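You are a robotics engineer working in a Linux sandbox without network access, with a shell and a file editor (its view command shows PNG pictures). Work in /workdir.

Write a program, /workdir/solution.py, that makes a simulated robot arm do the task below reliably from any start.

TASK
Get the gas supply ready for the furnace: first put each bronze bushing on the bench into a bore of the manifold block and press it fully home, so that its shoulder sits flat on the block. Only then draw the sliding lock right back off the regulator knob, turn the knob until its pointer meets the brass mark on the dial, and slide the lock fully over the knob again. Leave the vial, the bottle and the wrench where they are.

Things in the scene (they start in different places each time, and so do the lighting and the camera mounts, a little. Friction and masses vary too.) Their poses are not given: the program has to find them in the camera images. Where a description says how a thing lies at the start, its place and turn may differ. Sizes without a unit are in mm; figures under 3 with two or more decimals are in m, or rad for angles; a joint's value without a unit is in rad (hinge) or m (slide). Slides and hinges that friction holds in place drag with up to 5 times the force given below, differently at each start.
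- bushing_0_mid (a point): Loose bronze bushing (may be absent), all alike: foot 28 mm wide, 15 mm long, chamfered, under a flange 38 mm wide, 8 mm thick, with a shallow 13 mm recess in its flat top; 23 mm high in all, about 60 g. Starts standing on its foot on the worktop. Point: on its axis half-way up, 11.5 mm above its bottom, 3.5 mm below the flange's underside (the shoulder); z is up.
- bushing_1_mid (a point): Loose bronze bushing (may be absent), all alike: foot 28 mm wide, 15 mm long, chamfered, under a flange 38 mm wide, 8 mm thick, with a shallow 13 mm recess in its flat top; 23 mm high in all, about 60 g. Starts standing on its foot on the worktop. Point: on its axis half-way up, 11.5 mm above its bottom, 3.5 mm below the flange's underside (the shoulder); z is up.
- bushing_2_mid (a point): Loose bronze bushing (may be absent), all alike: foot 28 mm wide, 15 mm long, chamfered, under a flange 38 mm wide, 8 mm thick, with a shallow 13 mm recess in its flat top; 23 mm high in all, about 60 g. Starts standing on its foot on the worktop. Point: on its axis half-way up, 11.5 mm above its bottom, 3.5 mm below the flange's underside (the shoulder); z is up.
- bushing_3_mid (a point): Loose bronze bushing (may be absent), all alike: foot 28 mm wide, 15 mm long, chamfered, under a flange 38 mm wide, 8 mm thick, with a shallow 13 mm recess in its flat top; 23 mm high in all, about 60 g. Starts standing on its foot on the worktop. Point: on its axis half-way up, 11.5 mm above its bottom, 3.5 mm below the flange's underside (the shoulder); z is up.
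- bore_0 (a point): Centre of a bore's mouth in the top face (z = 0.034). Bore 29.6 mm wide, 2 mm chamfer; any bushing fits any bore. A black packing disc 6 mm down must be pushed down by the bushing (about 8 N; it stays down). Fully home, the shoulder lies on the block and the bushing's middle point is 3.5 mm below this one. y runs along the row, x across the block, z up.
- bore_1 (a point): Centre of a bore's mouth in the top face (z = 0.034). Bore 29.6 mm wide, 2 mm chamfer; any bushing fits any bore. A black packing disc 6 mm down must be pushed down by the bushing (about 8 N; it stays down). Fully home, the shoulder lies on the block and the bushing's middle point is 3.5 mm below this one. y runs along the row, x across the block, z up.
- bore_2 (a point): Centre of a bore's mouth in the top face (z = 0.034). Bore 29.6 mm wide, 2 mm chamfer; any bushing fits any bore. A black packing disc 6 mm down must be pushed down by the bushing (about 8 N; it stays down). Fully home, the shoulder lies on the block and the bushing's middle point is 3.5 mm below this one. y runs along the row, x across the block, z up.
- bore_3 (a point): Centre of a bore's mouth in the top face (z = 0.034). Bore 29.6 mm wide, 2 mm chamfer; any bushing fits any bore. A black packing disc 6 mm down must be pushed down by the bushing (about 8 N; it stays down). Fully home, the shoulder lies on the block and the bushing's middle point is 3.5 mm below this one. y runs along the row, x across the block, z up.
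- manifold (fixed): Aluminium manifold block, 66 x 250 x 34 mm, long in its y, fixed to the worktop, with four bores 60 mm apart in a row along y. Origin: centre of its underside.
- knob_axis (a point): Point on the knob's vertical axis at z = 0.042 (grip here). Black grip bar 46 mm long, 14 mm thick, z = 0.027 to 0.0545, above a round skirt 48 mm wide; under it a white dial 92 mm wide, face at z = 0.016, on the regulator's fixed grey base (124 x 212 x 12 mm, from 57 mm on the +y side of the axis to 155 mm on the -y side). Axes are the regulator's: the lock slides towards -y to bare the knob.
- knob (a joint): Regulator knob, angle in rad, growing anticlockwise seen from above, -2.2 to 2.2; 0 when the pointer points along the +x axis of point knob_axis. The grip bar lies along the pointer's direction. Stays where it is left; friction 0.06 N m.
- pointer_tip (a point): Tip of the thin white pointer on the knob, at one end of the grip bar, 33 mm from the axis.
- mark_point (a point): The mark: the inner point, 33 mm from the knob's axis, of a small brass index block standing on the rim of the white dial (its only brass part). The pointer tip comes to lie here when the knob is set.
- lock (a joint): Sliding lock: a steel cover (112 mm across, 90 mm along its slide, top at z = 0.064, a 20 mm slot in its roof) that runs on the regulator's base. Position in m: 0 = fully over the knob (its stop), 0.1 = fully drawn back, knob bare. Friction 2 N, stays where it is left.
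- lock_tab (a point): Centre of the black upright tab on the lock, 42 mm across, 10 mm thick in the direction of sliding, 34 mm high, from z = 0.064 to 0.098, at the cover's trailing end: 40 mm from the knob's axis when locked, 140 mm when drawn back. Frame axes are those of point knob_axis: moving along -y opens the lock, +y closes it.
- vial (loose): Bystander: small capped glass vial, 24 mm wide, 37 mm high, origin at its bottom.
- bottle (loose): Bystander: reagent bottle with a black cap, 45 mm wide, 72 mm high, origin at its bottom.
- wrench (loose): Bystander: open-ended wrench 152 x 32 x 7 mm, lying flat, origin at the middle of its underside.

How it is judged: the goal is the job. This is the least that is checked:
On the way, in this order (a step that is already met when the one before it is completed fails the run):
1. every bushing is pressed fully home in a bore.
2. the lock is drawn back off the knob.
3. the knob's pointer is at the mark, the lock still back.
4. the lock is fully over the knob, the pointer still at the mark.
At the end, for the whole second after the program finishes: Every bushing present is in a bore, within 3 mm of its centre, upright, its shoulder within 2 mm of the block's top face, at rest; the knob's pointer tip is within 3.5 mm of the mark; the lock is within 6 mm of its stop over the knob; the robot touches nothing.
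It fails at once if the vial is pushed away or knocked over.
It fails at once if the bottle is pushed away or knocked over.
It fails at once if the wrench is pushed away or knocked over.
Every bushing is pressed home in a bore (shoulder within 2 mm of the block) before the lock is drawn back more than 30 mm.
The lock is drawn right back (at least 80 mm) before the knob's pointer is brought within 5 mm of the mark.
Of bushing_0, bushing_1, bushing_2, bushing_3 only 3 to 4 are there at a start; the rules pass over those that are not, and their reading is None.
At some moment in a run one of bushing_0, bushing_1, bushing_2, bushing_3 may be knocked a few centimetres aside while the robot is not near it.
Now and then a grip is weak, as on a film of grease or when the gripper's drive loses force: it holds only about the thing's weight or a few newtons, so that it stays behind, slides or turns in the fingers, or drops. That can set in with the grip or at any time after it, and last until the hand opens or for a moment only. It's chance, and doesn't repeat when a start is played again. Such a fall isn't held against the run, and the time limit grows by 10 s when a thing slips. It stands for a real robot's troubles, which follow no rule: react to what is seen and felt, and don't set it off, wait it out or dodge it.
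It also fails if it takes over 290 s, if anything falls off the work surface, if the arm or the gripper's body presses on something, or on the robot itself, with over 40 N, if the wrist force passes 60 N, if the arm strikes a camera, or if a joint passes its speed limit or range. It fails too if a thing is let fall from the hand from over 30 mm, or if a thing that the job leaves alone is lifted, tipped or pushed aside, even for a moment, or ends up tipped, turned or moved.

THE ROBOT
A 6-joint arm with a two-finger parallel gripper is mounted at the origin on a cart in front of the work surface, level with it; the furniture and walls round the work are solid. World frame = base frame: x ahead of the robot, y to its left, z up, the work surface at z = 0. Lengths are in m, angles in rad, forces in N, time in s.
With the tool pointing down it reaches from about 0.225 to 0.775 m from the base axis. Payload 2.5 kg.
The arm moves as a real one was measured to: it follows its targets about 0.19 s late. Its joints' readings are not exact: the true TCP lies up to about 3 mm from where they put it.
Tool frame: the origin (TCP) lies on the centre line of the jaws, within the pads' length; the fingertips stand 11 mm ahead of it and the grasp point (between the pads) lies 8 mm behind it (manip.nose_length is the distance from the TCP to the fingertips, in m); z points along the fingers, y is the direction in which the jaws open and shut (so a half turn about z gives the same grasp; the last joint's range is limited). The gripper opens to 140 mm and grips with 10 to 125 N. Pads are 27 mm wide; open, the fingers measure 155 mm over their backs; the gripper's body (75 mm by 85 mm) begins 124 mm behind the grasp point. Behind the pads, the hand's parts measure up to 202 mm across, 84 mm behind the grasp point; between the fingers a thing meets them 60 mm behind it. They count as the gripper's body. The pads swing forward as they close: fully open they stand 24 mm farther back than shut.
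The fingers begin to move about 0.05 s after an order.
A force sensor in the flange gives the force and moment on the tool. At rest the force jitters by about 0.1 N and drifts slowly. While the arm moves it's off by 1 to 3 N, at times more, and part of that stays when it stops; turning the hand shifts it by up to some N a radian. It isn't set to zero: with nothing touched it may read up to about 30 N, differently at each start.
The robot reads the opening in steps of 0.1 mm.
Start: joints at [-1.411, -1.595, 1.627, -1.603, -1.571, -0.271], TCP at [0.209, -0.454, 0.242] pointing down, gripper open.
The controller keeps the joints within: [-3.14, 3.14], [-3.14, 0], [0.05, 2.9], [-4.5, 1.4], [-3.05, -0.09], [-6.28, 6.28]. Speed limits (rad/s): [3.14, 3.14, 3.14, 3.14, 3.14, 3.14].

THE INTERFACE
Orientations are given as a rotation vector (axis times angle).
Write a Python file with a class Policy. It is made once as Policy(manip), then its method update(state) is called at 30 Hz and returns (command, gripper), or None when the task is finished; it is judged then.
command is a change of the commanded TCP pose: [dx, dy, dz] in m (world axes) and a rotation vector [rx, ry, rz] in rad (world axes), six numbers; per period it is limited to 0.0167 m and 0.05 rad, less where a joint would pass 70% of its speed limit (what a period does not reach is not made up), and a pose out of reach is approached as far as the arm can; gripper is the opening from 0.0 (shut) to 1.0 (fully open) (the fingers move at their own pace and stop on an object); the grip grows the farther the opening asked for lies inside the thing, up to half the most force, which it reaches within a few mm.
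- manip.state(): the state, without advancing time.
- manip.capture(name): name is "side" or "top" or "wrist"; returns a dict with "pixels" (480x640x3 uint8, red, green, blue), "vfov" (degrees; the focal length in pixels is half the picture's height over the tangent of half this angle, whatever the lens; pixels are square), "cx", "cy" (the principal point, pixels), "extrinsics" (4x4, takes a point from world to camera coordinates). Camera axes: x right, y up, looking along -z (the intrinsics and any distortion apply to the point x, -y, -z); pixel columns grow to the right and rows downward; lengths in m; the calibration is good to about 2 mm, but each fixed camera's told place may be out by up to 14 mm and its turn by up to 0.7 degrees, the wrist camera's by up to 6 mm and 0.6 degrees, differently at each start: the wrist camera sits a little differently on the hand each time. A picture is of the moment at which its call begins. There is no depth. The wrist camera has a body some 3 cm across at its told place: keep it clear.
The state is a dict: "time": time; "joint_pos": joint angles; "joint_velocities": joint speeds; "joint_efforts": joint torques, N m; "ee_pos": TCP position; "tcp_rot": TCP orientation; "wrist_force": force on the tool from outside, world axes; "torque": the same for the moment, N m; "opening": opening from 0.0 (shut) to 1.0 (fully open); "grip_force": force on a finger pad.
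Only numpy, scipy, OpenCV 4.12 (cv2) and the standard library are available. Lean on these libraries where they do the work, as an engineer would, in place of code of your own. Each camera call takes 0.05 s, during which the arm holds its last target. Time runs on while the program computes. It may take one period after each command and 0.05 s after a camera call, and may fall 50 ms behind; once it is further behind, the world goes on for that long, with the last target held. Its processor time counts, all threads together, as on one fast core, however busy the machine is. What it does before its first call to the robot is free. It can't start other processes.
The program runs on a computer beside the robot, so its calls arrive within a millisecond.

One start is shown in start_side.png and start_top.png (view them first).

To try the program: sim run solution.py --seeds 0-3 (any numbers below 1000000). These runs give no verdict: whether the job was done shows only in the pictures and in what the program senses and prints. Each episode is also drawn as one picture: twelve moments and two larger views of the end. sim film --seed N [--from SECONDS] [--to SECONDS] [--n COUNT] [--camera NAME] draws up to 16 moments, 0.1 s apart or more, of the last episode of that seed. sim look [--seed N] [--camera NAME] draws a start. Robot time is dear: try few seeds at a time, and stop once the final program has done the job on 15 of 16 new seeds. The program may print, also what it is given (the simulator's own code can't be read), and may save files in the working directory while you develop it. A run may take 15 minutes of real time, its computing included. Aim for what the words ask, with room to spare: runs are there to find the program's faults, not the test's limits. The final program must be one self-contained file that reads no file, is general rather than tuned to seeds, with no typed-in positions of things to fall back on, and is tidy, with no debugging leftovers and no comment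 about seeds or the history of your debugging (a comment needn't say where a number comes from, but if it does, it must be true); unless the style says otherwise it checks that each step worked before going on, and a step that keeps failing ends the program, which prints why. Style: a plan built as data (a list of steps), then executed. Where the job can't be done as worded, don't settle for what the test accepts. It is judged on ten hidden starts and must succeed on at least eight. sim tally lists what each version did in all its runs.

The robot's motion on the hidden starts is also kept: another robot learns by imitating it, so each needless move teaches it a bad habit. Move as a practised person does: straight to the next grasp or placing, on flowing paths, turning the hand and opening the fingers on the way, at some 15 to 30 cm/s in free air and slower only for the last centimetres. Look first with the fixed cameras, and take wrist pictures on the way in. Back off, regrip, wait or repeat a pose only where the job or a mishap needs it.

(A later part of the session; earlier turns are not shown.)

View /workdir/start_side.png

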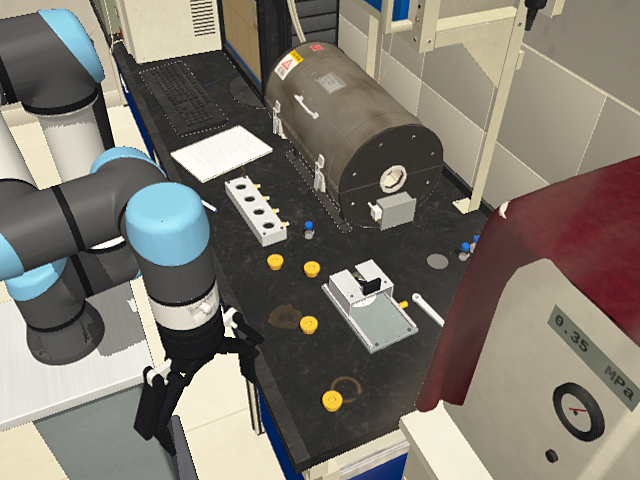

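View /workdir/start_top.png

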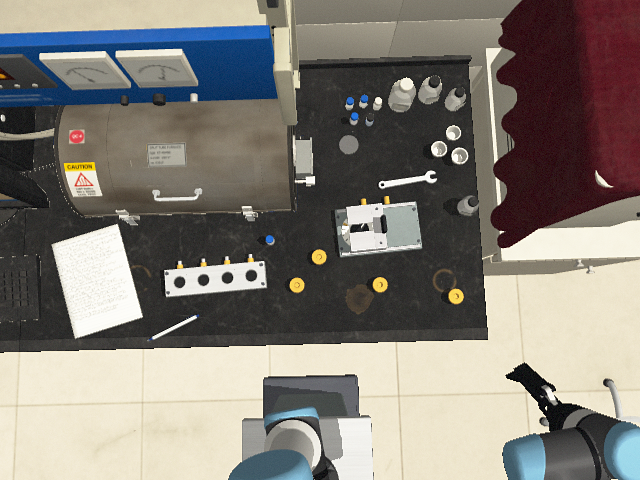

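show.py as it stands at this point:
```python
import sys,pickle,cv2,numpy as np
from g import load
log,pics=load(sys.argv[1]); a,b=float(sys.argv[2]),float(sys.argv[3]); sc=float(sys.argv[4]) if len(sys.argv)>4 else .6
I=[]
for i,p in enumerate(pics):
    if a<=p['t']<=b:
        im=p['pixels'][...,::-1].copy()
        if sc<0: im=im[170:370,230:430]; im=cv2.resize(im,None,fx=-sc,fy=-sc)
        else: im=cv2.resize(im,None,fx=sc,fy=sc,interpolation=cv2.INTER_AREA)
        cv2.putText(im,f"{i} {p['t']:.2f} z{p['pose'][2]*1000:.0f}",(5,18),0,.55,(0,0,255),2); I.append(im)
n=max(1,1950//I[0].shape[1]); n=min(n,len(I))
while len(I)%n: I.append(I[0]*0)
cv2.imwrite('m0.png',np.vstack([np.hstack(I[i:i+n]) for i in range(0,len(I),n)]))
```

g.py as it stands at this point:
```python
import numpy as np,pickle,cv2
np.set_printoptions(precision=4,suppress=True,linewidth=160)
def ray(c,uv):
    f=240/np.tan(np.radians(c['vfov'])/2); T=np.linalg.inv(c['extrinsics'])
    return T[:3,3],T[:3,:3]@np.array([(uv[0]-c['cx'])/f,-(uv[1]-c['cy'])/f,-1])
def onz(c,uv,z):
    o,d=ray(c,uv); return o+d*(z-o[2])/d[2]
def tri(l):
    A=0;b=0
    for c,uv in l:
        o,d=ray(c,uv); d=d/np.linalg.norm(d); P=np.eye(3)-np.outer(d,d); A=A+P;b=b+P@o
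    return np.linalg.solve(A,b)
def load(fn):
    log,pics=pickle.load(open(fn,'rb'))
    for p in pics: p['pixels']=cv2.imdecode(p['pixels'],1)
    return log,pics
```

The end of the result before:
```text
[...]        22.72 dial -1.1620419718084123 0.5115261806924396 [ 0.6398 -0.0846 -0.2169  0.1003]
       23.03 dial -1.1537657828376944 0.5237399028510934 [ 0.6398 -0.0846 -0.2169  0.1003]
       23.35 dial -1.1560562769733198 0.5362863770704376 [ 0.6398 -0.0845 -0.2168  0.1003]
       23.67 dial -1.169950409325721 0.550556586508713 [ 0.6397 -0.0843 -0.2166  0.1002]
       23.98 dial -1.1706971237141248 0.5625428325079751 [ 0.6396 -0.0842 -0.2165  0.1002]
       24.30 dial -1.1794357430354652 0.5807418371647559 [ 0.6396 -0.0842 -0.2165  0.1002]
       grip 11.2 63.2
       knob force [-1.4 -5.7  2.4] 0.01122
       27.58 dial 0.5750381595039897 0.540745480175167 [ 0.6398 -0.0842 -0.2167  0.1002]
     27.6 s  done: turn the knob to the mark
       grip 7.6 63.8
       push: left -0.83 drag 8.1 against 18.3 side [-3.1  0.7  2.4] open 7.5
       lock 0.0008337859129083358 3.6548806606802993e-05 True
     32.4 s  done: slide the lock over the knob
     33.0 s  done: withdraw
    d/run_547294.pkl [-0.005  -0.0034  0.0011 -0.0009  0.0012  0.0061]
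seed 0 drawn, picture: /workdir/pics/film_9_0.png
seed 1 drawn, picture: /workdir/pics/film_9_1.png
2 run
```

```bash
cd /workdir; python3 show.py d/run_510350.pkl 3.7 9 -2.4; cp m0.png m1.png; python3 show.py d/run_547294.pkl 22.4 29 0.75
```

View /workdir/m1.png

View /workdir/m0.png

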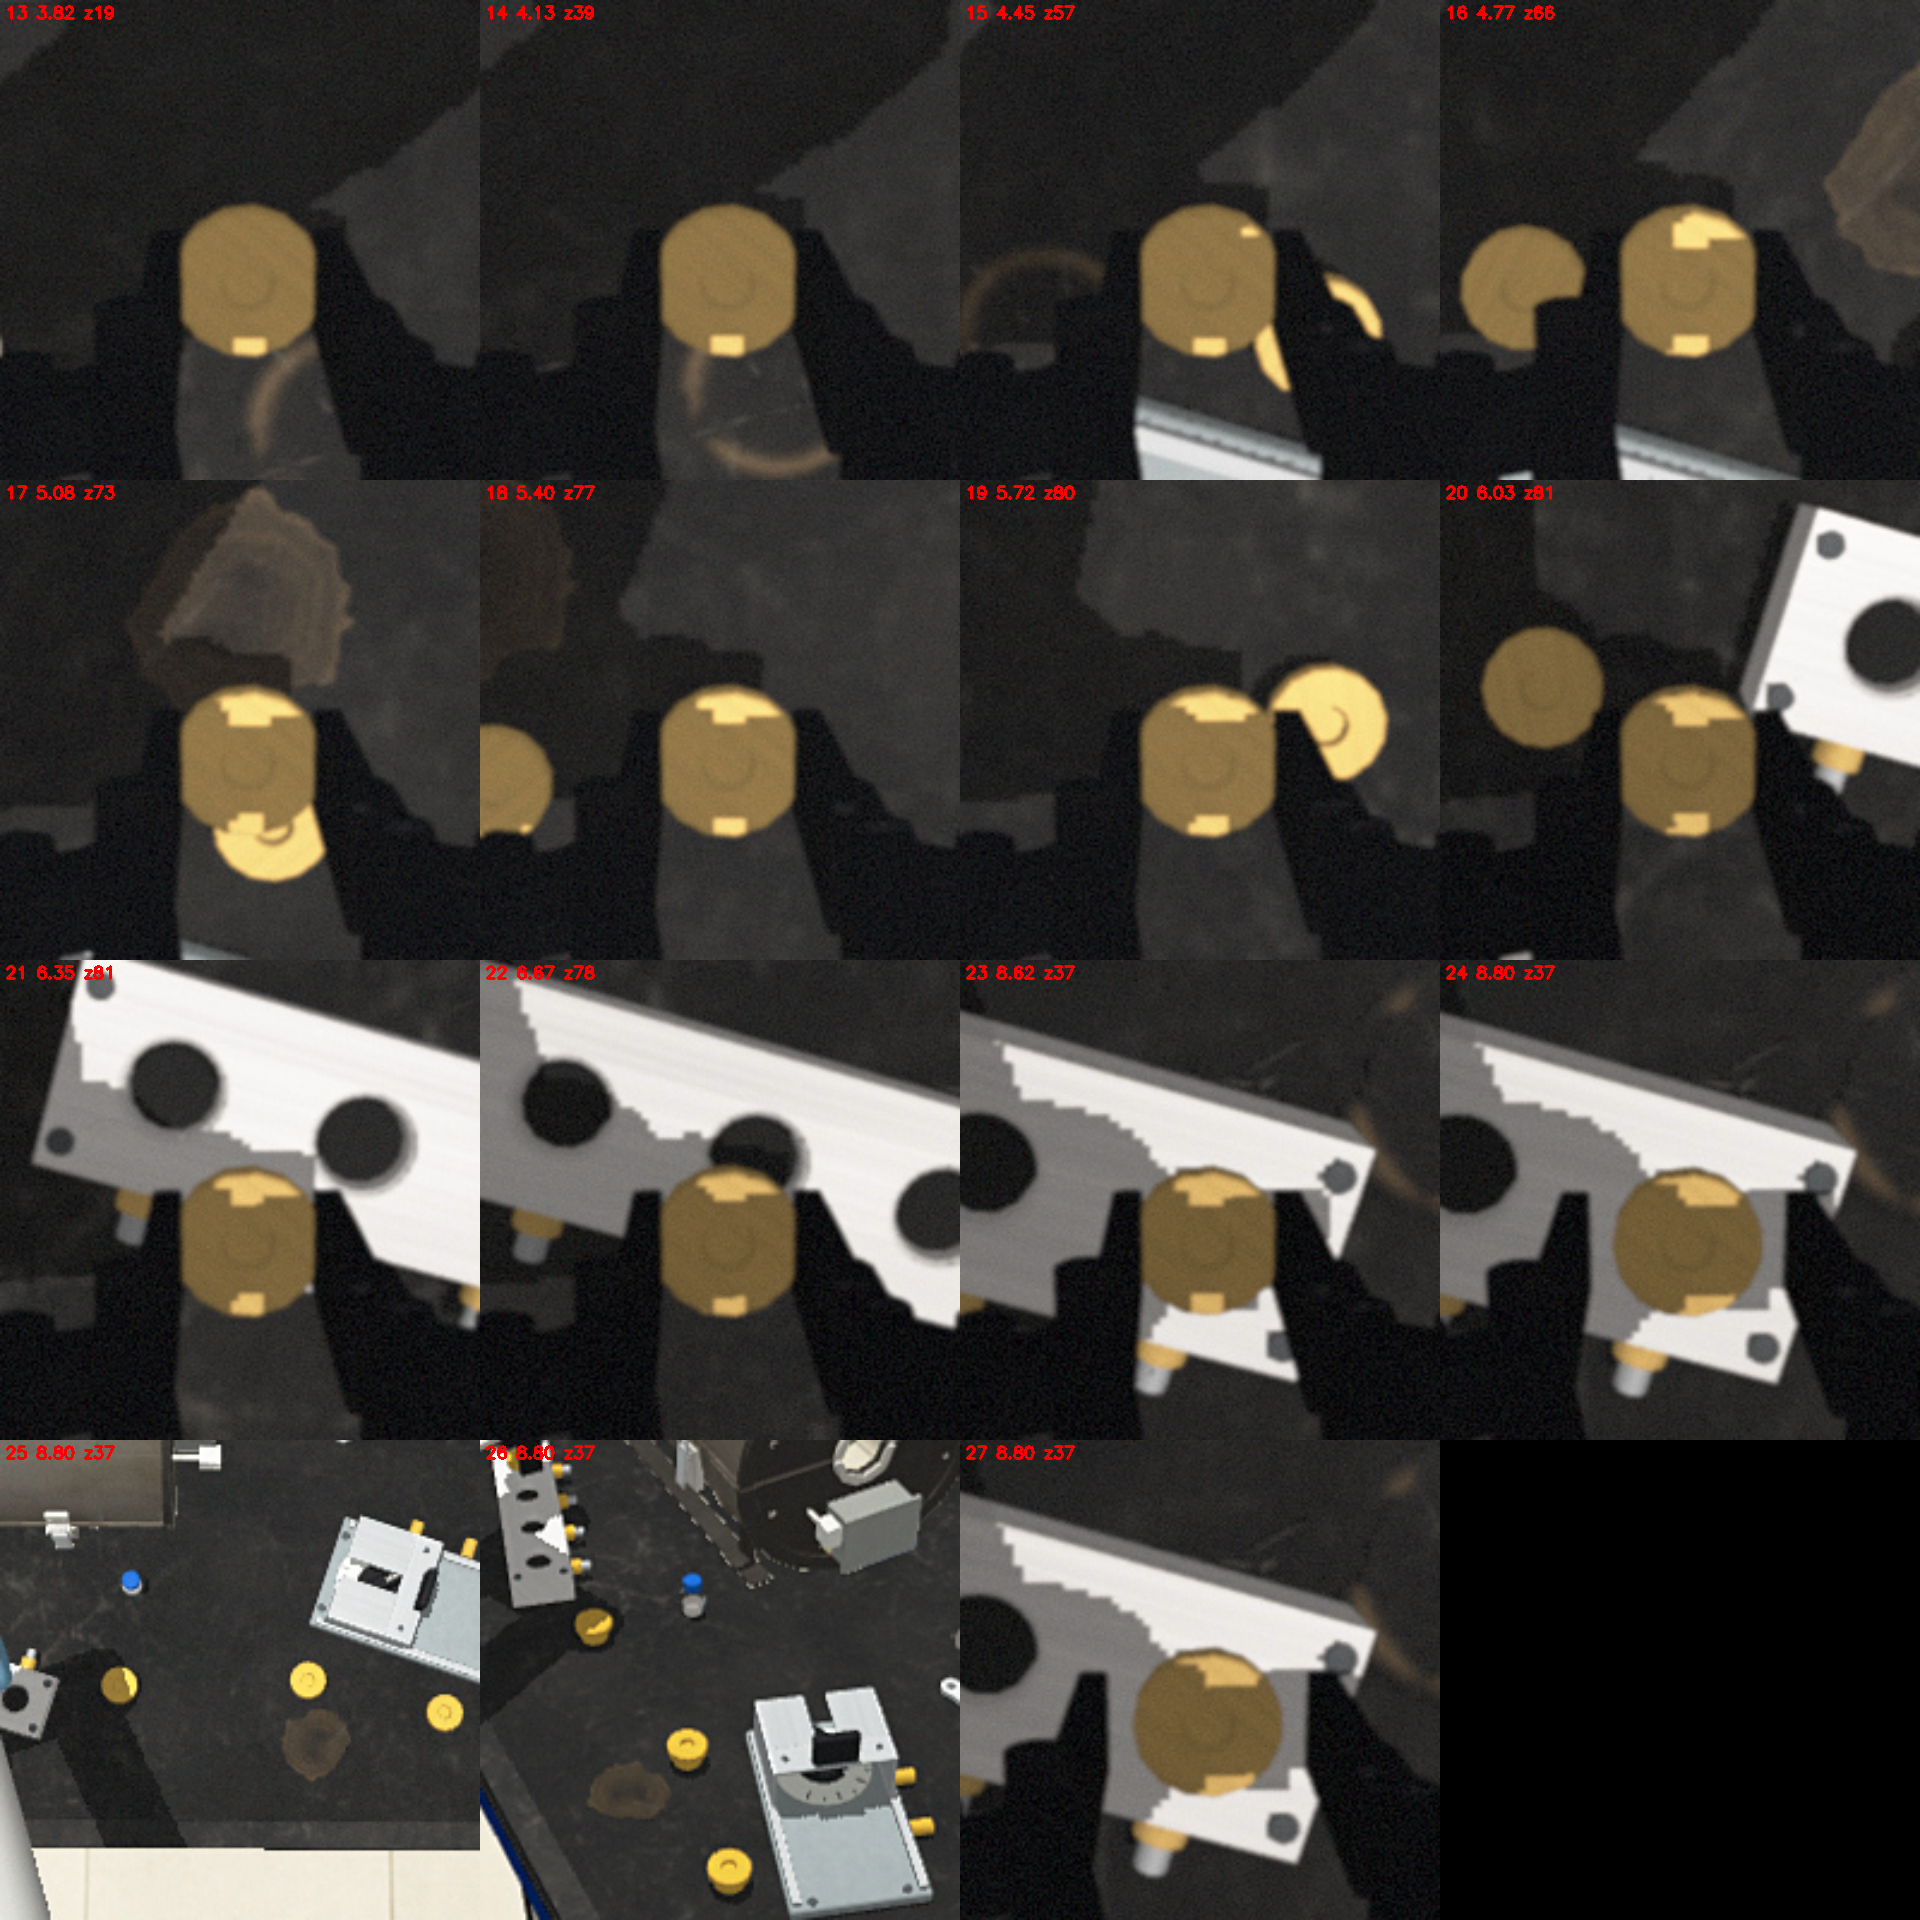

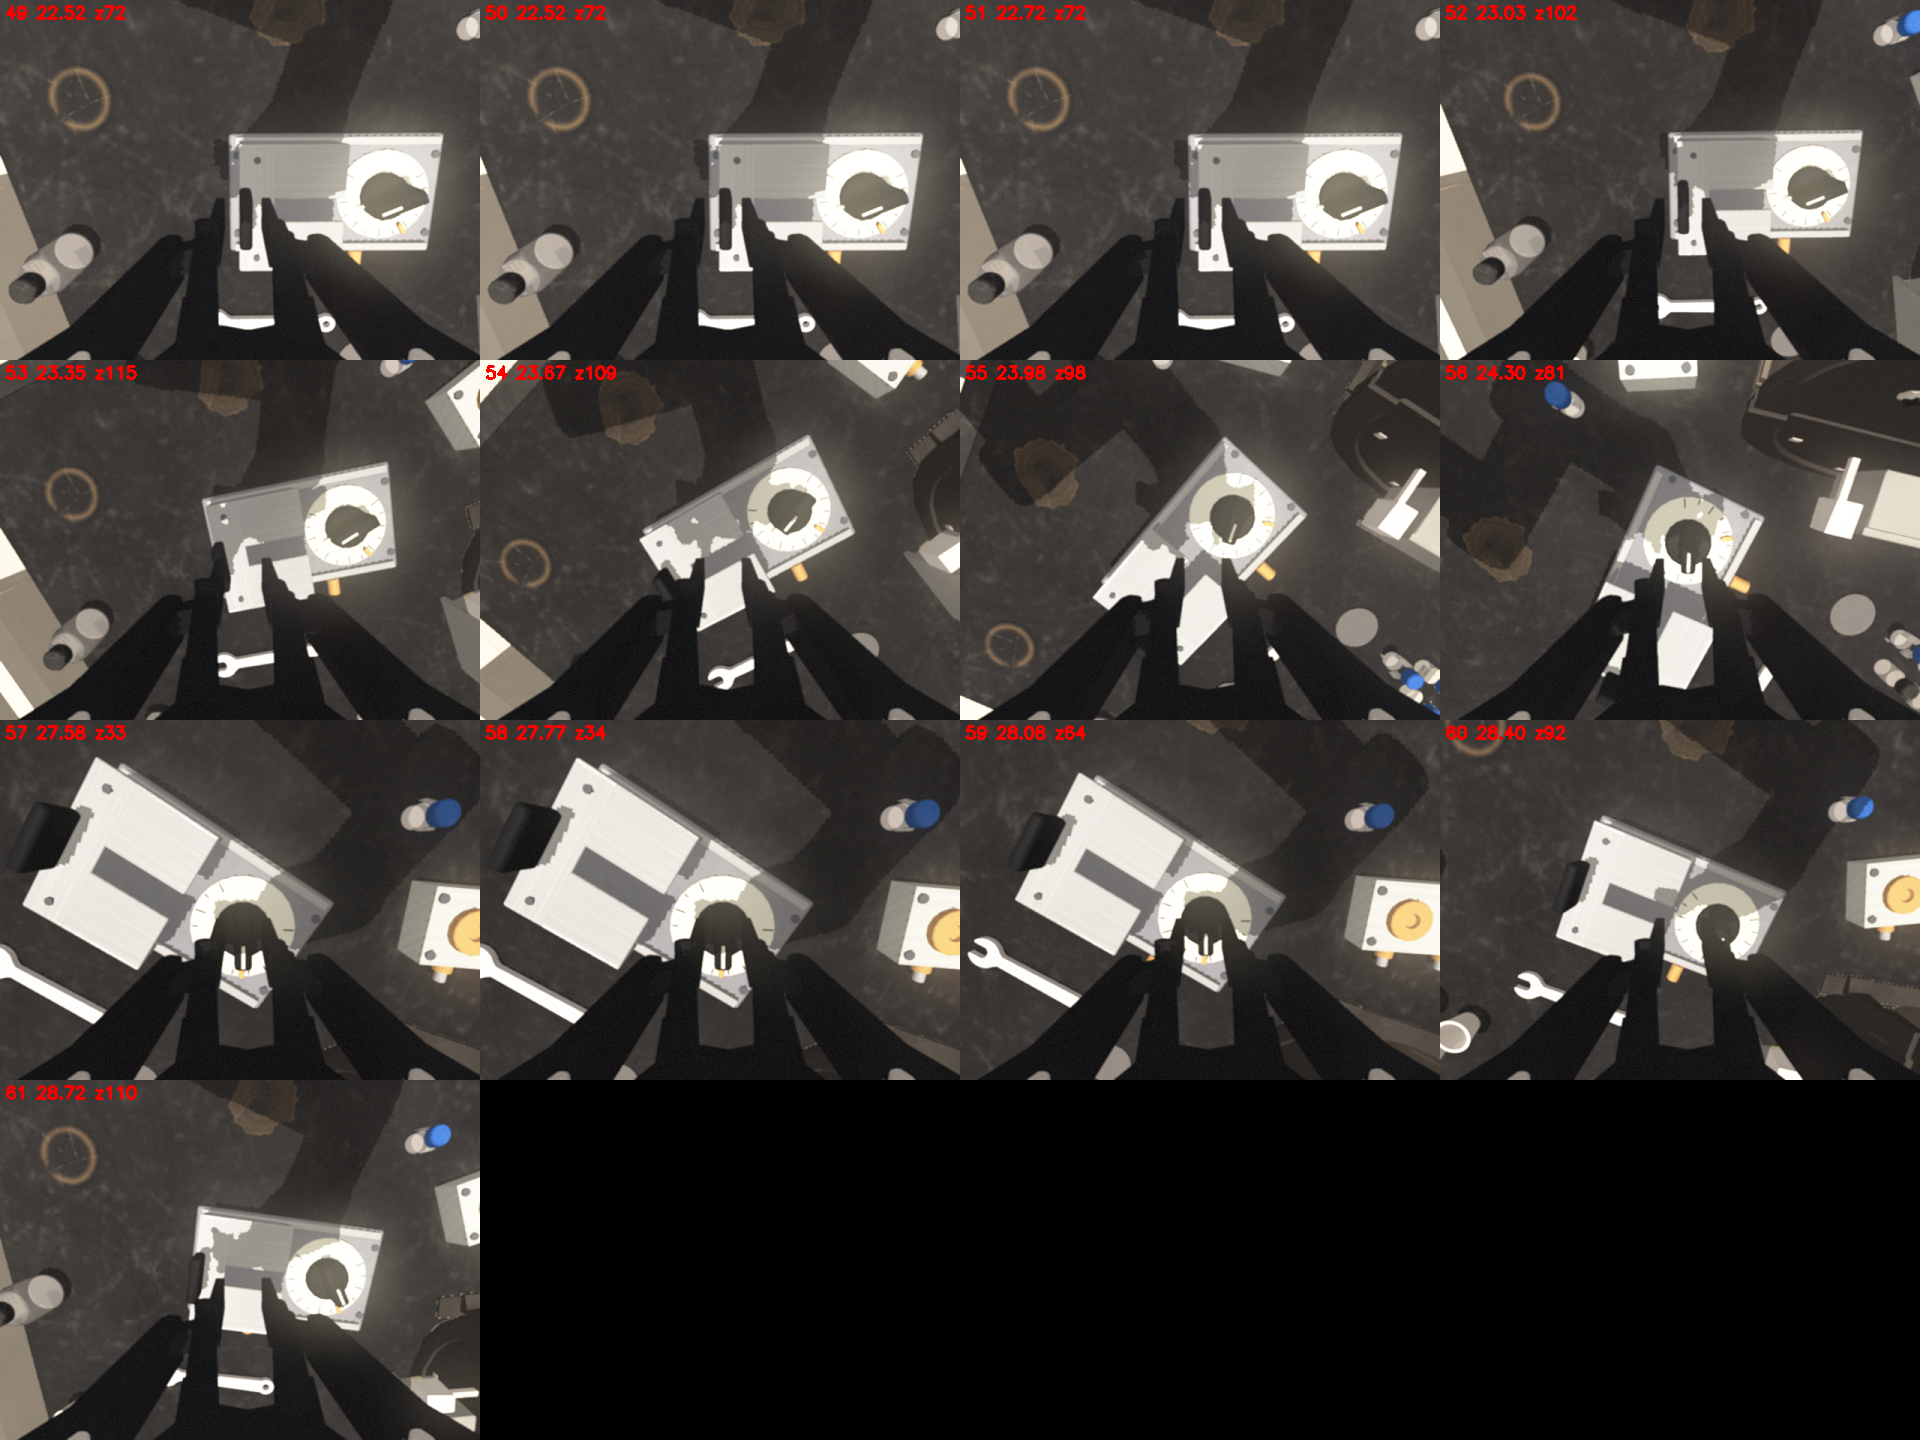

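```bash
cd /workdir; cat > t2.py <<'E'
from g import load
exec(open('solution.py').read())
np.set_printoptions(precision=3,suppress=True,linewidth=160)
log,pics=load('d/run_547294.pkl')
s=Scene(None); out=[]
for z in (.016,.018,.020,.022):
    MARK_Z=z; r=[]
    for i in (49,52,53,54,55,56,57,59,61):
        s.x=pics[57]['x'].copy(); v=View(pics[i],slice(0,6)); r.append(s.read_dial(v)[1] or 0)
    print(z,np.array(r))
for i in (49,53,54,55,56,57,61):
    v=View(pics[i],slice(0,6)); g=np.stack(np.meshgrid(np.arange(.015,.055,.0001),np.arange(.02,-.02,-.0001),[.016]),-1)[:,:,0]@turn(.55).T
    out.append(cv2.remap(v.pixels,v.project(s.x,s.on_regulator(g)).astype('f4'),None,2)[:400,:400,::-1]); o,_=v.ray(s.x,(0,0)); print((local(s.x[15:18],o))@turn(.55))
cv2.imwrite('m0.png',np.vstack([np.hstack(out[:4]),np.hstack(out[3:])]))
log,p0=load('d/run_510350.pkl')
def col(p,x,y): print(p['pixels'][y-1:y+2,x-1:x+2].mean((0,1)))
col(p0[24],315,290);col(p0[20],272,255);col(p0[17],365,220);col(p0[13],340,335);col(pics[55],140,150);col(pics[49],145,130);col(pics[57],370,250)
def brass(im):
    r,g,b=cv2.split(im.astype('f4')); return (g-b>22)&(g-b>.9*(r-g))&(r-b>.28*r)&(r>g-10)
I=[p0[24],p0[17],p0[13],p0[25],pics[55],pics[57],pics[0],pics[20],pics[30]]
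O=[]
for p in I:
    im=p['pixels'][...,::-1].copy(); im[brass(p['pixels'])]=(255,0,255); O.append(im)
cv2.imwrite('m1.png',np.vstack([np.hstack(O[i:i+3]) for i in (0,3,6)]))
E
python3 t2.py
```

View /workdir/m0.png

View /workdir/m1.png

```text
0.016 [0.552 0.562 0.558 0.554 0.548 0.554 0.    0.544 0.548]
0.018 [0.539 0.55  0.551 0.552 0.556 0.565 0.541 0.544 0.541]
0.02 [0.521 0.535 0.54  0.55  0.561 0.573 0.54  0.542 0.535]
0.022 [0.511 0.523 0.535 0.547 0.563 0.582 0.538 0.542 0.529]
[-0.139 -0.084  0.294]
[-0.119 -0.054  0.337]
[-0.083 -0.008  0.331]
[-0.041  0.032  0.32 ]
[-0.002  0.063  0.303]
[-0.075 -0.005  0.255]
[-0.12  -0.056  0.333]
[111.889  90.     53.778]
[125.    102.     60.778]
[80.333 72.556 62.778]
[109.778  93.333  73.444]
[54.556 46.667 39.667]
[113.889  95.333  78.333]
[193.556 188.556 167.556]
```

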